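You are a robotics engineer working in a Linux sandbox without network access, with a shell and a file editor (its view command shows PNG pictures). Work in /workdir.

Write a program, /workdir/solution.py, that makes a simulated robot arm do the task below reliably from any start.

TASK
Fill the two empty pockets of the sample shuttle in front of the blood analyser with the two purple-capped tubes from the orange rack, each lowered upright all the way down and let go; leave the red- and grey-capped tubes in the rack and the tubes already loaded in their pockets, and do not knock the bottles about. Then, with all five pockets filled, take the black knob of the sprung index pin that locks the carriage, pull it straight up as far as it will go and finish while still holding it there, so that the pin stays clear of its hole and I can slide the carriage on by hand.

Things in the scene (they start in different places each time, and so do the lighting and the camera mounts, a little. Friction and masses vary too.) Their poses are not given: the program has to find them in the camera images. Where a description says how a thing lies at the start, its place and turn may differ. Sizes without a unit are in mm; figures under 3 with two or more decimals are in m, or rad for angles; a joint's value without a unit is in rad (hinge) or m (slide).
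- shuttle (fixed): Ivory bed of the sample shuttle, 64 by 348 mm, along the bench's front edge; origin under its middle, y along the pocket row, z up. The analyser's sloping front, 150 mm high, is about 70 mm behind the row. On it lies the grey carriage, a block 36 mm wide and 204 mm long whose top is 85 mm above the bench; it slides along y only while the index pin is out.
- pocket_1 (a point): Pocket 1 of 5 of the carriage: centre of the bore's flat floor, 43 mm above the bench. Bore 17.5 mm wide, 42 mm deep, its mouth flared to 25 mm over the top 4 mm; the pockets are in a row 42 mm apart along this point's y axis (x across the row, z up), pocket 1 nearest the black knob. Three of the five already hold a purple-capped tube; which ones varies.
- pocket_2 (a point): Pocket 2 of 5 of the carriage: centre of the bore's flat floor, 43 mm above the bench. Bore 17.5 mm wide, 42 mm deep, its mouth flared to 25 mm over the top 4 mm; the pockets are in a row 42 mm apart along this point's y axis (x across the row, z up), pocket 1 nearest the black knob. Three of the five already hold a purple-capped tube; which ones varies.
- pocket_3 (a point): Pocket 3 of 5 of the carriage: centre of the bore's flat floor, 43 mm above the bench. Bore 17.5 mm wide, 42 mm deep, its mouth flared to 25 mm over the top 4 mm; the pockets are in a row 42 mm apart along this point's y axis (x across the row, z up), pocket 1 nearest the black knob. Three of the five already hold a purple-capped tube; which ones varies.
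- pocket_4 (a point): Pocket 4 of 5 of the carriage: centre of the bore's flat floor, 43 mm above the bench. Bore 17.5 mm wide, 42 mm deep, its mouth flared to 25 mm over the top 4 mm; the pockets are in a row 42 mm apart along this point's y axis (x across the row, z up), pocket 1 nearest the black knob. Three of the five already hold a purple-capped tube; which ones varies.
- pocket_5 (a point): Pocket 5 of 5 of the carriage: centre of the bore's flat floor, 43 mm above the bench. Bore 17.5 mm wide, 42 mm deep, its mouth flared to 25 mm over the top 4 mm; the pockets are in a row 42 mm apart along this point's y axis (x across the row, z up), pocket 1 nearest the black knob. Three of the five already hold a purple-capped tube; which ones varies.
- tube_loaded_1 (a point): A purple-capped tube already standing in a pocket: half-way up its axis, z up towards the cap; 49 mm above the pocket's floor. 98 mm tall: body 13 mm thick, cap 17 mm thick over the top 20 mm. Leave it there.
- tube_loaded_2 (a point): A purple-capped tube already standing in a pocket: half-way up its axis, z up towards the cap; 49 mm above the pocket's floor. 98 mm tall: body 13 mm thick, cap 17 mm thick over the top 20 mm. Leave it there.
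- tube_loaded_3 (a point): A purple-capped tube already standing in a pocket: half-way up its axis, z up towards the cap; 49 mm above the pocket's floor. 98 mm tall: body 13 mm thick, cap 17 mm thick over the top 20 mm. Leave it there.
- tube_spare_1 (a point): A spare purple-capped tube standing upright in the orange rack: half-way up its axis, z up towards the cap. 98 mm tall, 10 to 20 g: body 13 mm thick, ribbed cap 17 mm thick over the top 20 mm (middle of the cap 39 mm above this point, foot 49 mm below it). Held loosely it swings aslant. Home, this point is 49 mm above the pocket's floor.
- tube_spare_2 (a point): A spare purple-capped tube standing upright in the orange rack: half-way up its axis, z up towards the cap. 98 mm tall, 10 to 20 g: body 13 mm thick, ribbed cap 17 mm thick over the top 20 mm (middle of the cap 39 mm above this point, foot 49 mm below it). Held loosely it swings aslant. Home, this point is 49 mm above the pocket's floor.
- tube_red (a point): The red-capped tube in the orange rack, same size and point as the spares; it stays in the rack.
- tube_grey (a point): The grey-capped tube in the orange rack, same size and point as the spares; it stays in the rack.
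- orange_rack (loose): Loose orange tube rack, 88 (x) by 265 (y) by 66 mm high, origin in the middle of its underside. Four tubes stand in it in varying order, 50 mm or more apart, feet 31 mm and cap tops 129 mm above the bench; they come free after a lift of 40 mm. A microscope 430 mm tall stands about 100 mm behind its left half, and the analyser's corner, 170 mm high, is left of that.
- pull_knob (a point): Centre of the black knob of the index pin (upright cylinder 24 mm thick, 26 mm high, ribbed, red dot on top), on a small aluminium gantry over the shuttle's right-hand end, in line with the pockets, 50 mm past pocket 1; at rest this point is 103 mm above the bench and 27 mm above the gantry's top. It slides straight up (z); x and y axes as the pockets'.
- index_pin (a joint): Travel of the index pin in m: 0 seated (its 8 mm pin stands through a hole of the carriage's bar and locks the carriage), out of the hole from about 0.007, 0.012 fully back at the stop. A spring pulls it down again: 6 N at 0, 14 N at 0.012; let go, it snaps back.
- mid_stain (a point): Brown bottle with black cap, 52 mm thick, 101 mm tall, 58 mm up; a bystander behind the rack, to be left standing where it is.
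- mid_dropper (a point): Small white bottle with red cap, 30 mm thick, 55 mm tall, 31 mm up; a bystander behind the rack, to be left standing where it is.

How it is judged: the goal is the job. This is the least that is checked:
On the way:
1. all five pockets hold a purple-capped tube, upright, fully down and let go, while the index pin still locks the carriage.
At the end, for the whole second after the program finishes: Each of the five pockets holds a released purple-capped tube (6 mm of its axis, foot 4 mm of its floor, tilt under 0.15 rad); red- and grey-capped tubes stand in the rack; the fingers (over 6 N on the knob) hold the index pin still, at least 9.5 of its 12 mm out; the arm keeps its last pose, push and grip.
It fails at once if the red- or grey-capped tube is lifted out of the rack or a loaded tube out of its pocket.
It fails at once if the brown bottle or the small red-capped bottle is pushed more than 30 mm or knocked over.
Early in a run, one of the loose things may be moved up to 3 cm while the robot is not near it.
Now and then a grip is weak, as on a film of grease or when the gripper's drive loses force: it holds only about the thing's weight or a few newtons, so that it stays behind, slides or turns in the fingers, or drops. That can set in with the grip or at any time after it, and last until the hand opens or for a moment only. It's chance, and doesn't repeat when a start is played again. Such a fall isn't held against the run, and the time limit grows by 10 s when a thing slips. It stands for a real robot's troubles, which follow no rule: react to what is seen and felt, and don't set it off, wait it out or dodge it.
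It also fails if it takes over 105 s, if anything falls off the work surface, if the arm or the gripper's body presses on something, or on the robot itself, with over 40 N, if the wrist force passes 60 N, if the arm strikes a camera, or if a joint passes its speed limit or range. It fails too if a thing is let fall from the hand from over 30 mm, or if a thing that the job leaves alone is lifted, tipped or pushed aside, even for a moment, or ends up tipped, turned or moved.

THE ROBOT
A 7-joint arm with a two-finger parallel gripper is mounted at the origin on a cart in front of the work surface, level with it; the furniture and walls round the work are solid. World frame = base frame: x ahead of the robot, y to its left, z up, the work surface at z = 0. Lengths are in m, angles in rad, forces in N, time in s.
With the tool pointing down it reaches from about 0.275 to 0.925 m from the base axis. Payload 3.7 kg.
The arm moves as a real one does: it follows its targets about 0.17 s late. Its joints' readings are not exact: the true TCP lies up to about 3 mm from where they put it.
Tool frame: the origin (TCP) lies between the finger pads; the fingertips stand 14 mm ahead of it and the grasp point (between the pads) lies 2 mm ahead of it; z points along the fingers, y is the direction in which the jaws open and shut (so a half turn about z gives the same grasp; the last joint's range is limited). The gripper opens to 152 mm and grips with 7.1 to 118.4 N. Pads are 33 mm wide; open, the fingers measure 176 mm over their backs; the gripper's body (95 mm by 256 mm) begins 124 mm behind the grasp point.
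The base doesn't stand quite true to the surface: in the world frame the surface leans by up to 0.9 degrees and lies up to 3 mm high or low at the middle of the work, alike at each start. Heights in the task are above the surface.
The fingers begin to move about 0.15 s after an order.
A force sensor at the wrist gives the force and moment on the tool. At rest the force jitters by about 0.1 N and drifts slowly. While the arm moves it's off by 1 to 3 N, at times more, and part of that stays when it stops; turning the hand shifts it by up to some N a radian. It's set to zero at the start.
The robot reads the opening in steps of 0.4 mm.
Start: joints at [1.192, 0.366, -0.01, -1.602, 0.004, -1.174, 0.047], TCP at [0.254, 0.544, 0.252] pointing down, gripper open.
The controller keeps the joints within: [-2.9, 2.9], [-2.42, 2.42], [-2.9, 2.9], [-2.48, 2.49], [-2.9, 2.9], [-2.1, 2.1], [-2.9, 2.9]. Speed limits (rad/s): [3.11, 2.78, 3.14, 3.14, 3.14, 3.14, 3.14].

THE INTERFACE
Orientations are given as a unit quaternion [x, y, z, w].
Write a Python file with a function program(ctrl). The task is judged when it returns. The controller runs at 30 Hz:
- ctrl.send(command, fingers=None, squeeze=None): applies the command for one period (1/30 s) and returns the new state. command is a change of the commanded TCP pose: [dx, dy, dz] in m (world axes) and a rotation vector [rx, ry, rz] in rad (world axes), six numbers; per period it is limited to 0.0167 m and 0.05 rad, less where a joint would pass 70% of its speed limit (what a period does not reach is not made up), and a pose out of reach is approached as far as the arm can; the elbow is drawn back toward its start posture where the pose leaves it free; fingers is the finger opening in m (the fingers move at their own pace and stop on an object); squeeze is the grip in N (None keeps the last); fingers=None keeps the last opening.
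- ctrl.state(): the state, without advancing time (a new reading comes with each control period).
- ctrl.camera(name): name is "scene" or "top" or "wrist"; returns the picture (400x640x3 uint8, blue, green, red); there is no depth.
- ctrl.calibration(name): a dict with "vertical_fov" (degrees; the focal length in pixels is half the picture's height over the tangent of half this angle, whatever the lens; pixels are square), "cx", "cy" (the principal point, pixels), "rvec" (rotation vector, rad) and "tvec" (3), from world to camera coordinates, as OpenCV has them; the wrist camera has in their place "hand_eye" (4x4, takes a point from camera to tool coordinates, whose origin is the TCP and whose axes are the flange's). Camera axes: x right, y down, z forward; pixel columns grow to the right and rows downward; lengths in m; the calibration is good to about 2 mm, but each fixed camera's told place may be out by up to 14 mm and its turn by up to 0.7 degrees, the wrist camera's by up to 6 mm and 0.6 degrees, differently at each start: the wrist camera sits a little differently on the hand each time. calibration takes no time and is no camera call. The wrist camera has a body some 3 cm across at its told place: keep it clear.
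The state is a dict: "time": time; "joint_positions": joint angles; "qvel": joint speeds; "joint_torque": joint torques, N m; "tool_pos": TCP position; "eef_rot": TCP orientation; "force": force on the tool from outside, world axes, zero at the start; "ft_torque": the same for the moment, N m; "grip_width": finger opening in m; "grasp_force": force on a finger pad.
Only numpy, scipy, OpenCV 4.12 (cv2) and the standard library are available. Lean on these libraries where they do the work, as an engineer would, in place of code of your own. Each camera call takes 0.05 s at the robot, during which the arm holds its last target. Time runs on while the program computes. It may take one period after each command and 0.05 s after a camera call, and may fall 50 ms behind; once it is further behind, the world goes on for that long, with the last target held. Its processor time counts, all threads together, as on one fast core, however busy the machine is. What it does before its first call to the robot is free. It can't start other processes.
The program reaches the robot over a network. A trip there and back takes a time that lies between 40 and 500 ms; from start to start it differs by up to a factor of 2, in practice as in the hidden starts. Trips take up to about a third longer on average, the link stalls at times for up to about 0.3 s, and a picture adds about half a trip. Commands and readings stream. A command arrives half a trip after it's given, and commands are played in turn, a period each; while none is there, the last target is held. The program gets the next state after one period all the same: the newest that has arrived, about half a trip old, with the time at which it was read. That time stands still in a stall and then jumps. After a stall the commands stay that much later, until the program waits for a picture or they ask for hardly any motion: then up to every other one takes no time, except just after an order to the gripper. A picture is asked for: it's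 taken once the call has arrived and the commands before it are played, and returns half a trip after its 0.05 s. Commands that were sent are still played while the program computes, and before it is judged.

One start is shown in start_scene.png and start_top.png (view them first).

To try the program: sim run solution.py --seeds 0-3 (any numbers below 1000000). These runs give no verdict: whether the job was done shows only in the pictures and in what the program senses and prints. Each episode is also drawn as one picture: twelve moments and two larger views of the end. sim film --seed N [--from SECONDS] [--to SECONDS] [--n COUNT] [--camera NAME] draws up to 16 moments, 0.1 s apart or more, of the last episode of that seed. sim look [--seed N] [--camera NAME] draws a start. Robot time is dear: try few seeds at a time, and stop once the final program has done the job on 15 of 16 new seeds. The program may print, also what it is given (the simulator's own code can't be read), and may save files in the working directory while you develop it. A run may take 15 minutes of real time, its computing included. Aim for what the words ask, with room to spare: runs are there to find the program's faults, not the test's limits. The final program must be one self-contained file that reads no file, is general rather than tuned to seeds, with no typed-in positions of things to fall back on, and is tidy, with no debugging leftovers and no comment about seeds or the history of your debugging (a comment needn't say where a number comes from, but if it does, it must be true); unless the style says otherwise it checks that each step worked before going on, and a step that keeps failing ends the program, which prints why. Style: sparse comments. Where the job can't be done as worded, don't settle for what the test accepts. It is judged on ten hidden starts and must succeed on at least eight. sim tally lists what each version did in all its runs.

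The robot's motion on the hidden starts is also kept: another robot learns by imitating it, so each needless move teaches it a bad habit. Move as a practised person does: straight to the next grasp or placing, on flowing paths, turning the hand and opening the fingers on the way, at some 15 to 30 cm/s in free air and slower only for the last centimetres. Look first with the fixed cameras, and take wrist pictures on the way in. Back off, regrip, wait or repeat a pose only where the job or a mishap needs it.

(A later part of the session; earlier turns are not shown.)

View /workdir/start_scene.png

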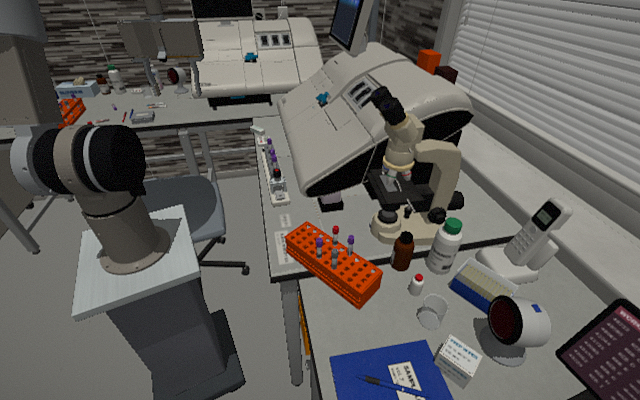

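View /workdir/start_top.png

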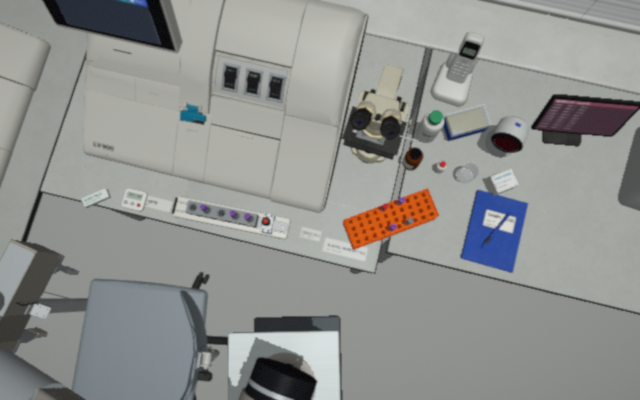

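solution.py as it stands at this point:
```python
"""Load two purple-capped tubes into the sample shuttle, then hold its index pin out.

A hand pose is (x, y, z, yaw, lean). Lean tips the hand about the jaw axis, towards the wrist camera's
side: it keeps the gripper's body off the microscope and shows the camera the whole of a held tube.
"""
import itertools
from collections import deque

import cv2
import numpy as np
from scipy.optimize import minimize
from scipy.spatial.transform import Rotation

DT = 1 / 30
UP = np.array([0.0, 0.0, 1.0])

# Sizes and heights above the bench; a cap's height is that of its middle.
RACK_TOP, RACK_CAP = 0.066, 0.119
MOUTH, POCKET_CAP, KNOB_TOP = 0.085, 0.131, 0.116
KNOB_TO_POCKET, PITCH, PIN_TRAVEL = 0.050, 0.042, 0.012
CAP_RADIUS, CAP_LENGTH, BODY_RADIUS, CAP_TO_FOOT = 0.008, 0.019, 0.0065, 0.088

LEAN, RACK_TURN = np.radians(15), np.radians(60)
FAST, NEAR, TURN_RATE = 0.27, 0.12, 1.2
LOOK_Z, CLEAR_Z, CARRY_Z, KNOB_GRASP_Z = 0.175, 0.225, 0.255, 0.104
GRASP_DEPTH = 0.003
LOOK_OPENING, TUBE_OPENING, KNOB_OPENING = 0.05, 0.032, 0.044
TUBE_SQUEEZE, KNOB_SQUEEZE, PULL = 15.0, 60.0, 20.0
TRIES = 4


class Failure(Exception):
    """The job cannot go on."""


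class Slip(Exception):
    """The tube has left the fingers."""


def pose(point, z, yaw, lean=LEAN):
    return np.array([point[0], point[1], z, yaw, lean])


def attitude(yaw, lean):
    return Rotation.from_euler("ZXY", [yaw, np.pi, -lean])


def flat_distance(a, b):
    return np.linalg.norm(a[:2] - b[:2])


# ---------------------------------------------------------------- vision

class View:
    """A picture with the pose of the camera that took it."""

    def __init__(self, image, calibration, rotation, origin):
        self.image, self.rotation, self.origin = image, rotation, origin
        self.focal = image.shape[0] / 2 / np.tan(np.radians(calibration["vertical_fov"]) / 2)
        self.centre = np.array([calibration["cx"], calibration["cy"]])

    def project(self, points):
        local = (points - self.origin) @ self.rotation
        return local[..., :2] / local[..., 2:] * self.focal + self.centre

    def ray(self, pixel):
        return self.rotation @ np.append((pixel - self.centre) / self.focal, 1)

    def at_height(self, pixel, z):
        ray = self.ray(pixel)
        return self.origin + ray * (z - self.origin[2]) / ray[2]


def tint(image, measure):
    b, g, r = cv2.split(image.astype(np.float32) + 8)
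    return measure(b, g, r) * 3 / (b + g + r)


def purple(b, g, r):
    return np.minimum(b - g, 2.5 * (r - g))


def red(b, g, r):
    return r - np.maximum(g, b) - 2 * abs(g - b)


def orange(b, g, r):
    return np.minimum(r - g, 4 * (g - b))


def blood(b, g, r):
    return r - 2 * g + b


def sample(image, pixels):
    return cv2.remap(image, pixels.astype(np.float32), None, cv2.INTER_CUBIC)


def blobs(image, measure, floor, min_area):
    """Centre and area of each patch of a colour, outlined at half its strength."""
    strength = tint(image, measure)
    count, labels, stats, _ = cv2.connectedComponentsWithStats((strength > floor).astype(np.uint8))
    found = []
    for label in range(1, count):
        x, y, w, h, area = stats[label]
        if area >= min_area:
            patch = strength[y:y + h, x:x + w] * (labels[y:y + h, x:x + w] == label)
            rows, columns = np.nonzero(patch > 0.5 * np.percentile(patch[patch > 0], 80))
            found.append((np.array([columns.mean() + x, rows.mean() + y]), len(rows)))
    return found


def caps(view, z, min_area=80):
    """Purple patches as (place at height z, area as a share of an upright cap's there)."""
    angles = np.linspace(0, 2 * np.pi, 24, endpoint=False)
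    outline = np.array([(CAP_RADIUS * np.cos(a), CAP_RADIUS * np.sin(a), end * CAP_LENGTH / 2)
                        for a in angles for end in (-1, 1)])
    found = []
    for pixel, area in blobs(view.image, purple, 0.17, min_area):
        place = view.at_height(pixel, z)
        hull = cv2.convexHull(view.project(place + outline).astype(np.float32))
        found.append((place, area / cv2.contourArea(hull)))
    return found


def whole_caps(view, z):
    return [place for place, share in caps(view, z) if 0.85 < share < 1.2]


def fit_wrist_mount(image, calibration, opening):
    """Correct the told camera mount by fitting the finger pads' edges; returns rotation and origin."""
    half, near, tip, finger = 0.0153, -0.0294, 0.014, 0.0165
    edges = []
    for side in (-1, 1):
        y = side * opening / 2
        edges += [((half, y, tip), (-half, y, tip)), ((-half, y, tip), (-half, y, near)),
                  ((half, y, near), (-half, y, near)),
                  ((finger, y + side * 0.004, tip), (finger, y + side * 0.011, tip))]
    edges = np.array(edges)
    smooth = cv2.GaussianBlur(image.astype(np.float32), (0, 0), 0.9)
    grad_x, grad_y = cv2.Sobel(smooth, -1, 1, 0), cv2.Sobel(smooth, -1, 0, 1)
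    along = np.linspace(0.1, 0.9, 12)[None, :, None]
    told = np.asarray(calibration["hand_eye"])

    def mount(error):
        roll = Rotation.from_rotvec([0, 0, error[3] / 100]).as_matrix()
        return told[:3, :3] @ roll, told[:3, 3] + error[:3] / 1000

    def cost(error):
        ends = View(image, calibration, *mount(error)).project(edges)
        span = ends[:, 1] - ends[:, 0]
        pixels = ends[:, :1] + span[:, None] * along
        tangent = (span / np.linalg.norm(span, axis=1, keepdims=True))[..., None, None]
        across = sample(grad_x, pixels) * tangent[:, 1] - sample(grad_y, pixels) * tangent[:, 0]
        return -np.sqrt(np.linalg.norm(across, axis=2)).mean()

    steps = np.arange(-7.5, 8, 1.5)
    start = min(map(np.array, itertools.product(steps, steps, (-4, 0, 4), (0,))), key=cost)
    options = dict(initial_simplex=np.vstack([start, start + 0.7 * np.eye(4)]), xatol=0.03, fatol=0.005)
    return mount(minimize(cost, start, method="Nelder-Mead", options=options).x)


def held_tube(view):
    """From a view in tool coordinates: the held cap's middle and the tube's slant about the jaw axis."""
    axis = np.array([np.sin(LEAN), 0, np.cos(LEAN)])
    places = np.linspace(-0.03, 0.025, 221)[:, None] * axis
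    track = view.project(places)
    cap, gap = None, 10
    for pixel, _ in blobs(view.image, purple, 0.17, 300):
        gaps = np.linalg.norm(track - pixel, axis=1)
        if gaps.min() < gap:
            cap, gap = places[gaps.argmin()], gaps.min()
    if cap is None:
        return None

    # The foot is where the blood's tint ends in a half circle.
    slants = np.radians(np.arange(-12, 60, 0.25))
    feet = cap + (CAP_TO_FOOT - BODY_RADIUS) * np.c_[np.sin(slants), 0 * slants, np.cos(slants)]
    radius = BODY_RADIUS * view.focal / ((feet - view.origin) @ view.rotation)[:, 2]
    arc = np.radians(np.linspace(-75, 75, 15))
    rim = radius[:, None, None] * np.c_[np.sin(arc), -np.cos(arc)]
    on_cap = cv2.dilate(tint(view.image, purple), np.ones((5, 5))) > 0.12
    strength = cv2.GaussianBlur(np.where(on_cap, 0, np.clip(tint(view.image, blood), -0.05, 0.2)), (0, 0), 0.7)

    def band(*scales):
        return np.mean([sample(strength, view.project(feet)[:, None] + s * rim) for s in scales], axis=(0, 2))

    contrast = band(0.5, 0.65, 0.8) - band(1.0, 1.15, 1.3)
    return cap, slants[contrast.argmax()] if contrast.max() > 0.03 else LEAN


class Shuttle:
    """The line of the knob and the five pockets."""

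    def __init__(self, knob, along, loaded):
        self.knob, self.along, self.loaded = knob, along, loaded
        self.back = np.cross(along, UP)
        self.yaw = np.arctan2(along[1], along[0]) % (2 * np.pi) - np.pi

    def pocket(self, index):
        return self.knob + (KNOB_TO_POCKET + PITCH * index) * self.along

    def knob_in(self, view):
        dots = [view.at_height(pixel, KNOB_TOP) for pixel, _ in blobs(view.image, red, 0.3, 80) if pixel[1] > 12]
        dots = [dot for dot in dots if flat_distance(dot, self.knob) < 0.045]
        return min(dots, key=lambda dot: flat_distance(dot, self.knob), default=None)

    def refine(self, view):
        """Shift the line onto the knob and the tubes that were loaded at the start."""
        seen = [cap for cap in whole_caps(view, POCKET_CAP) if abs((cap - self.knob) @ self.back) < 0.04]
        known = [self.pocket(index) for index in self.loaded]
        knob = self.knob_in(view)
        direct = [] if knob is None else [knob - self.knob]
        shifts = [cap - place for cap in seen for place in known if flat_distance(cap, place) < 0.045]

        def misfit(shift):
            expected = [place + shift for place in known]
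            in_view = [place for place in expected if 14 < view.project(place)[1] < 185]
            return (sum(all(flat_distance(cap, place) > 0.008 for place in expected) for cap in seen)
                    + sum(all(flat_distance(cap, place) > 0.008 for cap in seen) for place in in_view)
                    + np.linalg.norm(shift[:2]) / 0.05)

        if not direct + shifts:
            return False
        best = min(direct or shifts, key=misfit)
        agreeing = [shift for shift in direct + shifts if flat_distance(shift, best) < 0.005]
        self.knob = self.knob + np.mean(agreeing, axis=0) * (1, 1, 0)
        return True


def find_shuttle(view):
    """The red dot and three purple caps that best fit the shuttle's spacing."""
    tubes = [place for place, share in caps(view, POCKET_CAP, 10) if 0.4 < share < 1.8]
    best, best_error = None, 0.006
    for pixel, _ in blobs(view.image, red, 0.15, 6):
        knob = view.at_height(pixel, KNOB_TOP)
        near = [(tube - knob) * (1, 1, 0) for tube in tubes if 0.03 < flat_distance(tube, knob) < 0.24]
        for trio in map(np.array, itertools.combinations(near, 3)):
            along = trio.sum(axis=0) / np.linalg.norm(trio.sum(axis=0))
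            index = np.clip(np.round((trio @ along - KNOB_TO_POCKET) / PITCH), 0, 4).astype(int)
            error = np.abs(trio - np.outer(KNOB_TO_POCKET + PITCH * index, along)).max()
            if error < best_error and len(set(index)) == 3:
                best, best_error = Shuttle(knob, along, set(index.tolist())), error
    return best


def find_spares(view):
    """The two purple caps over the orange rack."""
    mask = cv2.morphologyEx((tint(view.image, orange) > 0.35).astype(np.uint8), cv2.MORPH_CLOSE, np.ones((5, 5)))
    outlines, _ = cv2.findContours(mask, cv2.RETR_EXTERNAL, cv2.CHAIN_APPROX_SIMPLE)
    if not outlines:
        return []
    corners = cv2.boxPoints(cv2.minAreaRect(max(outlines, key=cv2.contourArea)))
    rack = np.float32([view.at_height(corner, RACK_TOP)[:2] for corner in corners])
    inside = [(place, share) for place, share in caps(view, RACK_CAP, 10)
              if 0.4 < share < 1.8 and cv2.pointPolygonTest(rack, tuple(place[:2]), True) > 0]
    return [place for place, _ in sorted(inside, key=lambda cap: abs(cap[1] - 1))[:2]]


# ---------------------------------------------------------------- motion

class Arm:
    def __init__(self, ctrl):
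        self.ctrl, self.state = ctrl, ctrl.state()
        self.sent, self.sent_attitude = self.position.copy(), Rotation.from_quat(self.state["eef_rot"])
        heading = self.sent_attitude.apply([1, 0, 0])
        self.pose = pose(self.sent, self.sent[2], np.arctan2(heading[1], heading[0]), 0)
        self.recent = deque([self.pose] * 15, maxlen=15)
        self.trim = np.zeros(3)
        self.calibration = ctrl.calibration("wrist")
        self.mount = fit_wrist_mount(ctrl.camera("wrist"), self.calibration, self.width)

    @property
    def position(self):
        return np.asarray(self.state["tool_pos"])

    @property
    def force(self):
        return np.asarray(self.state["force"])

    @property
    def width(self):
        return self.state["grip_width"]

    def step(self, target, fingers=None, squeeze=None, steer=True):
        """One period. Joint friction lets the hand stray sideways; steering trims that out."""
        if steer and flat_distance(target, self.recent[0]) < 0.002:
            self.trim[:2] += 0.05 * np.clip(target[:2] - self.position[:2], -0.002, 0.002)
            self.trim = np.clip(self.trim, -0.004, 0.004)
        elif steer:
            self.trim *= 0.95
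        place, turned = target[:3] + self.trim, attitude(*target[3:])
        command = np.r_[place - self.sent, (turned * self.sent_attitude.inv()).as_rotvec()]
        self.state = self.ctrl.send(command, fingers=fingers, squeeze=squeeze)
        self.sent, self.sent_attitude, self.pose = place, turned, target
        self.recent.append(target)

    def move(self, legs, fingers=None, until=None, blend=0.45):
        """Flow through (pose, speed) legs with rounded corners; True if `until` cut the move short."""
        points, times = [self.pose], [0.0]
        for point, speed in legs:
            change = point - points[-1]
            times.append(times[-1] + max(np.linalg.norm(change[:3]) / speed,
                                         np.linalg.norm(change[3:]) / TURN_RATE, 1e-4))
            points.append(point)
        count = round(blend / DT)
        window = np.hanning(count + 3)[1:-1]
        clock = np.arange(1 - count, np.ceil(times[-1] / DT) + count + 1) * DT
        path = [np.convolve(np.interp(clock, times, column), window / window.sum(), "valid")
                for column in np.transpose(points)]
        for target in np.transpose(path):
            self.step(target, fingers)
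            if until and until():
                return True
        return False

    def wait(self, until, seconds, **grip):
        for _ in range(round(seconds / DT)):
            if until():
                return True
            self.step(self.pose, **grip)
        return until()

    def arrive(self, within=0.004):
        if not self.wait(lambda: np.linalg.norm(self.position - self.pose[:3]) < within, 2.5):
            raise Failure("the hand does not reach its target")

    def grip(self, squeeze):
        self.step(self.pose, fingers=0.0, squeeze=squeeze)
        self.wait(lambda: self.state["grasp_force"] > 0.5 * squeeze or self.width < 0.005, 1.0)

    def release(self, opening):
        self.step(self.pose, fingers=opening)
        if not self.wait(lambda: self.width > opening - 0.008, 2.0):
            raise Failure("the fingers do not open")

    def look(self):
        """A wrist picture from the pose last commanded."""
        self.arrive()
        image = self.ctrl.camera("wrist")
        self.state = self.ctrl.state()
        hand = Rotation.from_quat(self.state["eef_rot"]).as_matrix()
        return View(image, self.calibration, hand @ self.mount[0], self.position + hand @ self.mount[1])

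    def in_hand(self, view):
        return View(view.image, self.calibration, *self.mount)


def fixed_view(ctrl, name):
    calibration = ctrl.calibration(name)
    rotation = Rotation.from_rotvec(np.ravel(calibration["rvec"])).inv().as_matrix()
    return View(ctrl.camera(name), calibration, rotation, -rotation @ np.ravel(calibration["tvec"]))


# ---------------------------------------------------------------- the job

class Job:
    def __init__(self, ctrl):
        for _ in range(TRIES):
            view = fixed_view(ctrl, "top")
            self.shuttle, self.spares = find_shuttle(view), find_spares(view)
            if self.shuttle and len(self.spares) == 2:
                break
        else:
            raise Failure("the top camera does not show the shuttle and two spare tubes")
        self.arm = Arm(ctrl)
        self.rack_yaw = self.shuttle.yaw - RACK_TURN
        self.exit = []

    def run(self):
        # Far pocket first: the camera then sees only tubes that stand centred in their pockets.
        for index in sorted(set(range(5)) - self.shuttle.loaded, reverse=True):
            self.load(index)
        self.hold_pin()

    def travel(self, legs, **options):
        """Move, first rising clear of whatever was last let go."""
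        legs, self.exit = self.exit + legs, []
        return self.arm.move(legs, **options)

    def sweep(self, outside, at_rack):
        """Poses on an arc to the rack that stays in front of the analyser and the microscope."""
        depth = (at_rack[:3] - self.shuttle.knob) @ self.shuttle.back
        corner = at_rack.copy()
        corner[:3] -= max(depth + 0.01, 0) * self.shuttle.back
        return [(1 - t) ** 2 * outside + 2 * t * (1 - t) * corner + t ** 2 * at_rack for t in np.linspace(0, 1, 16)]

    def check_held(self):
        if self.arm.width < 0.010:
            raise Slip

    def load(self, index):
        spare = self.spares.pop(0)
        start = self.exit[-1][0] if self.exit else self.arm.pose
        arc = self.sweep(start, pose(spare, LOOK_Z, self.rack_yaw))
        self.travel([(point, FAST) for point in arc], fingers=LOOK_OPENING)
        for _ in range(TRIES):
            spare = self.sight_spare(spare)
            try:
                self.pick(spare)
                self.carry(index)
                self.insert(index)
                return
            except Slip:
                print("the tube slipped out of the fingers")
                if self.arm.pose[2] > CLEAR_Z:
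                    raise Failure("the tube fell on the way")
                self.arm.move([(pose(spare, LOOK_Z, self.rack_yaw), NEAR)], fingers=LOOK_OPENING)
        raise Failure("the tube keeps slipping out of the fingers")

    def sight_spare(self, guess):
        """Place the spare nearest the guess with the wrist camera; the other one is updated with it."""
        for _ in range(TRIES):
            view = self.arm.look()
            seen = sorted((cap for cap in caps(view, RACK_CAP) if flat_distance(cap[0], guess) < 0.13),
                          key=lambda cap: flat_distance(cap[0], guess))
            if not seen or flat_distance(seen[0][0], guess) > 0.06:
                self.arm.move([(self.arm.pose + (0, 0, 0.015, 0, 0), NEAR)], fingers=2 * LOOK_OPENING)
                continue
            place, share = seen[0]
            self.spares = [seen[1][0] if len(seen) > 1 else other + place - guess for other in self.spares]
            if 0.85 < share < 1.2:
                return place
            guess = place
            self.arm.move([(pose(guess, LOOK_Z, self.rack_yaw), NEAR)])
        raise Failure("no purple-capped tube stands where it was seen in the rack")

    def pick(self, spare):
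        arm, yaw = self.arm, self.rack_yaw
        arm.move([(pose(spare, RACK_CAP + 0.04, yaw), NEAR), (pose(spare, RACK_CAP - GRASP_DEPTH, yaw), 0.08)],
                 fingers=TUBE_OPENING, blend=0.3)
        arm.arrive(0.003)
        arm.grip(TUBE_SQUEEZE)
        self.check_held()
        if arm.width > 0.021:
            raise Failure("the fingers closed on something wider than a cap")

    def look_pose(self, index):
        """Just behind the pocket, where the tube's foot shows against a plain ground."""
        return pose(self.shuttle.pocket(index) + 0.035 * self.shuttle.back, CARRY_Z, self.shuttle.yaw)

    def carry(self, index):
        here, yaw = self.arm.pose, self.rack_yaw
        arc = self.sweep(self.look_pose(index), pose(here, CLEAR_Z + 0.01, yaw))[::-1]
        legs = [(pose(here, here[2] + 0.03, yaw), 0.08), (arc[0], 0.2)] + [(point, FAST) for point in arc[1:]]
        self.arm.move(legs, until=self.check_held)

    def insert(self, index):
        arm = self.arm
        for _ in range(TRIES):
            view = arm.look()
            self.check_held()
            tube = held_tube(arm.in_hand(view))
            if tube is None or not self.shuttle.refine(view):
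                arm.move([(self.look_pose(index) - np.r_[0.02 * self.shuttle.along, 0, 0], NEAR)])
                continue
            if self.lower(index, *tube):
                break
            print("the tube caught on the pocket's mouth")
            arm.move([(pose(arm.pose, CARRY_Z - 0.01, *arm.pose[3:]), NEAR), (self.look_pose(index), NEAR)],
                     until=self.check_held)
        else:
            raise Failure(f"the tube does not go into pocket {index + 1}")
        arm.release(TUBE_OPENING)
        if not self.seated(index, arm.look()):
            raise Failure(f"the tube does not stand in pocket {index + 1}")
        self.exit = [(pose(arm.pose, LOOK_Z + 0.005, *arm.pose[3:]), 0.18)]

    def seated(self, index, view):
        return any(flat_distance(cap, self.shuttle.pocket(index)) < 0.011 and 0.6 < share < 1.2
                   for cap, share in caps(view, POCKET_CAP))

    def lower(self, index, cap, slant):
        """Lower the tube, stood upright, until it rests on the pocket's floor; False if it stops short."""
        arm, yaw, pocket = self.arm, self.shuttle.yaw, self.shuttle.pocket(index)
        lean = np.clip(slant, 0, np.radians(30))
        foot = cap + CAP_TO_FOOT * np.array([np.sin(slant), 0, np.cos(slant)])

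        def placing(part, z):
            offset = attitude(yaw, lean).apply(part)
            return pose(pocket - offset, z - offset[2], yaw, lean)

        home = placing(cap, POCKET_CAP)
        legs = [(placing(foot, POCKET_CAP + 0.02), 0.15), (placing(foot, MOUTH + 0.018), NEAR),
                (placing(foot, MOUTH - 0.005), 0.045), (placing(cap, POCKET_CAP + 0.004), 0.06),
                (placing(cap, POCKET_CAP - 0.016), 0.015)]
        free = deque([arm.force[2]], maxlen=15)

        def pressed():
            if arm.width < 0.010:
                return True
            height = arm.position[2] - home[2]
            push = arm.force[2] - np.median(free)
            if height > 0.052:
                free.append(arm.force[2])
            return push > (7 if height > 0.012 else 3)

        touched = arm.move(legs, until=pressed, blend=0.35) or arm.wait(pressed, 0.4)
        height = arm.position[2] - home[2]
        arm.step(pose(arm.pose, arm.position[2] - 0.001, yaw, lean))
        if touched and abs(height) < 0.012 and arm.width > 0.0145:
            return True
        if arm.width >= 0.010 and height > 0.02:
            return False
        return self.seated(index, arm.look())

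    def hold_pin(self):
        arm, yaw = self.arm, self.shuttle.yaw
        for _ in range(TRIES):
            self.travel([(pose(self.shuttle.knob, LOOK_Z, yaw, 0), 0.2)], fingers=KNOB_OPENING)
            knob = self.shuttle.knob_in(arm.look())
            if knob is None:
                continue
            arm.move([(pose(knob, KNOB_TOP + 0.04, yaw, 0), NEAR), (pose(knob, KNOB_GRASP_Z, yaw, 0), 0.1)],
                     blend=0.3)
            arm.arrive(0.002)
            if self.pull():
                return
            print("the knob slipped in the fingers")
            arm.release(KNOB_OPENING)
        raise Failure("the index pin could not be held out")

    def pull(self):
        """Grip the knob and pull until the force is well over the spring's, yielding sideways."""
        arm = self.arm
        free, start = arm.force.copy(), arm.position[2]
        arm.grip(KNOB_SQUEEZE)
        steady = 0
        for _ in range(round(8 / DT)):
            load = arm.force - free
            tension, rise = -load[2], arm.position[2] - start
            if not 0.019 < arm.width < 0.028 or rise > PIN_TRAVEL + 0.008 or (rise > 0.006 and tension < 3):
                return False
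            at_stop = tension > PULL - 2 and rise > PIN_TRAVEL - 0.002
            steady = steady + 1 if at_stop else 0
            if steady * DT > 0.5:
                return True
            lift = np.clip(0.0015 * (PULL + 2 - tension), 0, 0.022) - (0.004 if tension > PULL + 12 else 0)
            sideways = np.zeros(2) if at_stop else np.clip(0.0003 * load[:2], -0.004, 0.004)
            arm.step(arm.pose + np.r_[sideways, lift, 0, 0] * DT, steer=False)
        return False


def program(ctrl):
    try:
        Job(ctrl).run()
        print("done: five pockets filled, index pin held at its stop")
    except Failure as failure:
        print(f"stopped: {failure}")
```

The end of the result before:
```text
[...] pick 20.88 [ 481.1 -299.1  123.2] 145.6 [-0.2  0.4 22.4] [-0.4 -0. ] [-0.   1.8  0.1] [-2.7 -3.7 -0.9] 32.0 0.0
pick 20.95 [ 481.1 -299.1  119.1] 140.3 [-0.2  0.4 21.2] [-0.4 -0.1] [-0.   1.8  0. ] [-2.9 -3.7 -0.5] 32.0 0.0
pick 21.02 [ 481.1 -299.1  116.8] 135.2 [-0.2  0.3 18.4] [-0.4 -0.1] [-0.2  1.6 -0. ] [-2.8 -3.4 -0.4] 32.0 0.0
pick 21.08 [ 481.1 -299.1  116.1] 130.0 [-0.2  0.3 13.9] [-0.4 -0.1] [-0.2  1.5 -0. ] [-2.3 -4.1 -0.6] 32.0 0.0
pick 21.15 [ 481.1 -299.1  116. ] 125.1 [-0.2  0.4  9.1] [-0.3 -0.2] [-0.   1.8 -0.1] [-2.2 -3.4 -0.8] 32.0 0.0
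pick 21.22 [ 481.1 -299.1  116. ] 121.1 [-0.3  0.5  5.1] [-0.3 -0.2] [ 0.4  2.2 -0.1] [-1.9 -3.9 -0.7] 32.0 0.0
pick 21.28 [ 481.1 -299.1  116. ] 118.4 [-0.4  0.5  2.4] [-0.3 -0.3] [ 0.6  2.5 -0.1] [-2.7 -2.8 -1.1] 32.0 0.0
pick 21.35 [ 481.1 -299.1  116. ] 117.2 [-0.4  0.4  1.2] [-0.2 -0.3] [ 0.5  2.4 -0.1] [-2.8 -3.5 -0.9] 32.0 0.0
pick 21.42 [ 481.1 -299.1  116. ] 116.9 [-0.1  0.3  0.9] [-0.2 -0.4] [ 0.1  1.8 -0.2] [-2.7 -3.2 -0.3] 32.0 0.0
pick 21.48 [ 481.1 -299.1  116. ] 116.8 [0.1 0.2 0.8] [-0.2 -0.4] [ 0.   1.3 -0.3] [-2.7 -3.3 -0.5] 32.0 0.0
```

```bash
cd /workdir; cat > ed.py <<'E'
s=open('solution.py').read()
def rep(a,b):
    global s
    assert s.count(a)==1,a
    s=s.replace(a,b)
def between(a,b,new):
    global s
    i=s.index(a); j=s.index(b,i); s=s[:i]+new+s[j:]
rep('''def pose(point''','''class WeakGrip(Exception):
    """The grip has gone slack while the tube is still in its hole."""


def pose(point''')
rep('''TUBE_SQUEEZE, KNOB_SQUEEZE, PULL = 15.0, 60.0, 20.0''','''TUBE_SQUEEZE, SEATING_SQUEEZE, FIRM_SQUEEZE, PULL = 15.0, 8.0, 60.0, 18.0''')
rep('''        self.trim = np.zeros(3)
''','''        self.trim, self.squeeze, self.fresh = np.zeros(3), None, True
''')
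rep('''    def step(self, target, fingers=None, squeeze=None, steer=True):''','''    @property
    def slack(self):
        return self.state["grasp_force"] < 0.3 * self.squeeze

    def step(self, target, fingers=None, steer=True):''')
rep('''        self.state = self.ctrl.send(command, fingers=fingers, squeeze=squeeze)
''','''        state = self.ctrl.send(command, fingers=fingers, squeeze=self.squeeze)
        self.state, self.fresh = state, state["time"] > self.state["time"]
''')
rep("def wait(self, until, seconds, **grip):","def wait(self, until, seconds):")
rep("self.step(self.pose, **grip)","self.step(self.pose)")
rep('''        self.step(self.pose, fingers=0.0, squeeze=squeeze)
        self.wait(lambda: self.state["grasp_force"] > 0.5 * squeeze or self.width < 0.005, 1.0)
''','''        self.squeeze = squeeze
        self.step(self.pose, fingers=0.0)
        self.wait(lambda: self.state["grasp_force"] > 0.3 or self.width < 0.005, 1.5)
        self.step(self.pose)
''')
between("    def check_held(self):","    def sight_spare",'''    def check_held(self):
        if self.arm.width < 0.010:
            raise Slip
        if self.arm.slack:
            if self.arm.pose[2] < RACK_CAP + 0.03:
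                raise WeakGrip
            self.arm.squeeze = FIRM_SQUEEZE

    def load(self, index):
        arm, spare = self.arm, self.spares.pop(0)
        start = self.exit[-1][0] if self.exit else arm.pose
        arc = self.sweep(start, pose(spare, LOOK_Z, self.rack_yaw))
        self.travel([(point, FAST) for point in arc], fingers=LOOK_OPENING)
        spare = self.reach_spare(spare)
        for _ in range(TRIES):
            try:
                self.grasp()
                self.carry(index)
                self.insert(index)
                break
            except WeakGrip:
                print("the grip is weak: setting the tube back to take it again")
                self.set_back(spare)
            except Slip:
                print("the tube slipped out of the fingers")
                if flat_distance(arm.position, self.shuttle.pocket(index)) < 0.02:
                    break
                if flat_distance(arm.position, spare) > 0.03:
                    raise Failure("the tube fell on the way and is no longer upright")
                arm.move([(pose(spare, max(arm.pose[2], LOOK_Z), self.rack_yaw), NEAR)], fingers=LOOK_OPENING)
                spare = self.reach_spare(spare)
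        else:
            raise Failure("the tube keeps slipping in the fingers")
        arm.release(TUBE_OPENING)
        if not self.seated(index, arm.look()):
            raise Failure(f"the tube does not stand in pocket {index + 1}")
        self.exit = [(pose(arm.pose, max(arm.pose[2], LOOK_Z + 0.005), *arm.pose[3:]), 0.18)]

''')
between("    def pick(self, spare):","    def look_pose",'''    def reach_spare(self, guess):
        spare, yaw = self.sight_spare(guess), self.rack_yaw
        legs = [(pose(spare, RACK_CAP + 0.04, yaw), NEAR), (pose(spare, RACK_CAP - GRASP_DEPTH, yaw), 0.08)]
        self.arm.move(legs, fingers=TUBE_OPENING, blend=0.3)
        self.arm.arrive(0.003)
        return spare

    def grasp(self):
        self.arm.grip(TUBE_SQUEEZE)
        self.check_held()
        if self.arm.width > 0.021:
            raise Failure("the fingers closed on something wider than a cap")

    def set_back(self, spare):
        arm, legs = self.arm, [(pose(spare, RACK_CAP - GRASP_DEPTH, self.rack_yaw), 0.06)]
        arm.squeeze = SEATING_SQUEEZE
        arm.move(legs, blend=0.2)
        arm.arrive()
        arm.release(TUBE_OPENING)

''')
between('''        else:
            raise Failure(f"the tube does not go into''','    def seated','''        raise Failure(f"the tube does not go into pocket {index + 1}")

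''')
rep('''            if self.lower(index, *tube):
                break''','''            if self.lower(index, *tube):
                return''')
rep('''            if arm.width < 0.010:
                return True
            height''','''            if arm.width < 0.010:
                raise Slip
            height''')
rep('''                free.append(arm.force[2])
''','''                free.append(arm.force[2])
            elif height < 0.025:
                arm.squeeze = SEATING_SQUEEZE
''')
rep('''        if arm.width >= 0.010 and height > 0.02:
            return False
        return self.seated(index, arm.look())''','''        return height < 0.02 and self.seated(index, arm.look())''')
rep('''            print("the tube caught on the pocket's mouth")
''','''            print("the tube caught on the pocket's mouth")
            arm.squeeze = TUBE_SQUEEZE
''')
between('''        free, start = arm.force.copy()''','def program','''        free = arm.force.copy()
        arm.grip(FIRM_SQUEEZE)
        start, steady = arm.position[2], 0
        for _ in range(round(10 / DT)):
            load = arm.force - free
            tension, rise = -load[2], arm.position[2] - start
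            slipped = rise > PIN_TRAVEL + 0.006 or (rise > 0.006 and tension < 3)
            if slipped or arm.slack or not 0.019 < arm.width < 0.028:
                return False
            at_stop = tension > PULL and rise > PIN_TRAVEL - 0.001
            steady = steady + arm.fresh if at_stop else 0
            if steady * DT > 0.5:
                return True

            # The stop is stiff and the arm late: count the commands under way, and creep the last bit.
            under_way = arm.pose[2] - arm.recent[-10][2]
            lift = np.clip(5 * (PIN_TRAVEL - rise - under_way), 0.0025, 0.025)
            if at_stop or tension > PULL + 8:
                lift = -0.003 if tension > PULL + 16 else 0.0
            sideways = np.zeros(2) if at_stop else np.clip(0.0003 * load[:2], -0.004, 0.004)
            arm.step(arm.pose + np.r_[sideways, lift, 0, 0] * DT * arm.fresh, steer=False)
        return False


''')
open('solution.py','w').write(s)
E
python3 ed.py; cat solution.py wrap.py > dev.py;  mv d/s* old/; sim run dev.py --seeds 4-7
```

```text
seed 4: ran (34.56 s)
  peaks (forces smoothed over 0.04 s; joint_speed as a share of its limit): {'wrist_N': 38.79, 'joint_speed': 0.28}
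  printed:
      caps [([0.3998, -0.378], 1.01)]
    the grip is weak: setting the tube back to take it again
      held (np.float64(-3.4), np.float64(13.5))
      shift [10.9 -2.6] [([0.9, 130.5], 0.58), ([16.0, 172.2], 2.53)] [0. 0.]
      lower 1 True z 124.0 maxF on way [0.7 0.7 1.4] end [ 0.  -0.1 18.4] t 15.4
      caps [([0.4767, -0.3566], 0.99)]
      held (np.float64(-2.9), np.float64(15.2))
      shift [-0.5  0.9] [([0.1, 87.8], 0.62), ([27.7, 126.2], 2.54)] [0. 0.]
      lower 0 True z 127.1 maxF on way [0.5 0.7 1.2] end [-0.7 -0.1 18.3] t 26.6
      pull True [  7.3  -1.  -33.3] rise 11.8 0.023200000000000002
    done: five pockets filled, index pin held at its stop
    d/s223900440.pkl
seed 5: ran (34.11 s)
  peaks (forces smoothed over 0.04 s; joint_speed as a share of its limit): {'wrist_N': 31.18, 'joint_speed': 0.27}
  printed:
      caps [([0.5044, -0.4068], 1.01), ([0.5539, -0.3916], 0.23)]
      held (np.float64(-4.3), np.float64(14.8))
      shift [-0.3 -1.2] [([-0.0, 134.0], 1.02), ([25.6, 296.8], 2.58)] None
      lower 4 True z 124.5 maxF on way [1.2 0.9 1.9] end [-0.3  0.3 15.2] t 13.5
      caps [([0.5606, -0.3876], 1.0)]
      held (np.float64(-4.3), np.float64(14.8))
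      shift [0.  0.3] [([-0.1, 91.9], 0.99), ([0.1, 134.1], 0.99), ([0.2, 212.9], 0.55), ([25.5, 253.5], 2.52)] None
      lower 3 True z 127.4 maxF on way [0.8 0.8 1.7] end [-0.8 -0.6 15.8] t 25.8
      pull True [  6.7  -1.7 -27.1] rise 11.8 0.023200000000000002
    done: five pockets filled, index pin held at its stop
    d/s223888289.pkl
seed 6: ran (33.56 s)
  peaks (forces smoothed over 0.04 s; joint_speed as a share of its limit): {'wrist_N': 36.2, 'joint_speed': 0.23}
  printed:
      caps [([0.3995, -0.3377], 1.02), ([0.4614, -0.2868], 0.97)]
      held (np.float64(-6.3), np.float64(14.0))
      shift [-0.6  3.2] [([-0.0, 176.0], 1.0), ([25.2, 300.6], 2.71)] None
      lower 4 True z 125.5 maxF on way [1.3 0.9 1.5] end [-0.3  0.9 11.2] t 13.0
      caps [([0.3998, -0.3385], 1.0)]
      held (np.float64(-4.3), np.float64(14.3))
      shift [-1.2  0.3] [([-0.2, 49.9], 0.99), ([0.2, 92.1], 1.0), ([0.2, 173.1], 0.57), ([27.0, 214.5], 2.67)] None
      lower 2 True z 126.3 maxF on way [1.  1.2 6.5] end [ 0.5  0.2 17.2] t 25.0
      pull True [  8.    0.3 -33.2] rise 12.2 0.023200000000000002
    done: five pockets filled, index pin held at its stop
    d/s223887029.pkl
seed 7: ran (33.07 s)
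  peaks (forces smoothed over 0.04 s; joint_speed as a share of its limit): {'wrist_N': 41.61, 'joint_speed': 0.28}
  printed:
      caps [([0.4424, -0.328], 0.99), ([0.492, -0.3913], 1.0)]
      held (np.float64(-2.7), np.float64(14.8))
      shift [-4.  -2.6] [([-0.1, 91.8], 1.01), ([0.1, 176.2], 0.9), ([31.0, 217.9], 2.66)] None
      lower 2 True z 125.2 maxF on way [0.7 0.8 1.6] end [ 0.4  0.1 17. ] t 12.8
      caps [([0.4896, -0.3904], 0.98)]
      held (np.float64(-2.2), np.float64(15.0))
      shift [-1.6 -0.2] [([0.1, 90.5], 0.71), ([29.3, 129.9], 2.67)] [0. 0.]
      lower 0 True z 127.3 maxF on way [0.8 0.5 1.9] end [ 1.5  0.5 18. ] t 25.3
      pull True [  8.3  -0.6 -36.2] rise 11.8 0.023200000000000002
    done: five pockets filled, index pin held at its stop
    d/s223890167.pkl
seed 4 drawn, picture: /workdir/pics/film_22_4.png
seed 5 drawn, picture: /workdir/pics/film_22_5.png
seed 6 drawn, picture: /workdir/pics/film_22_6.png
seed 7 drawn, picture: /workdir/pics/film_22_7.png
4 run
```

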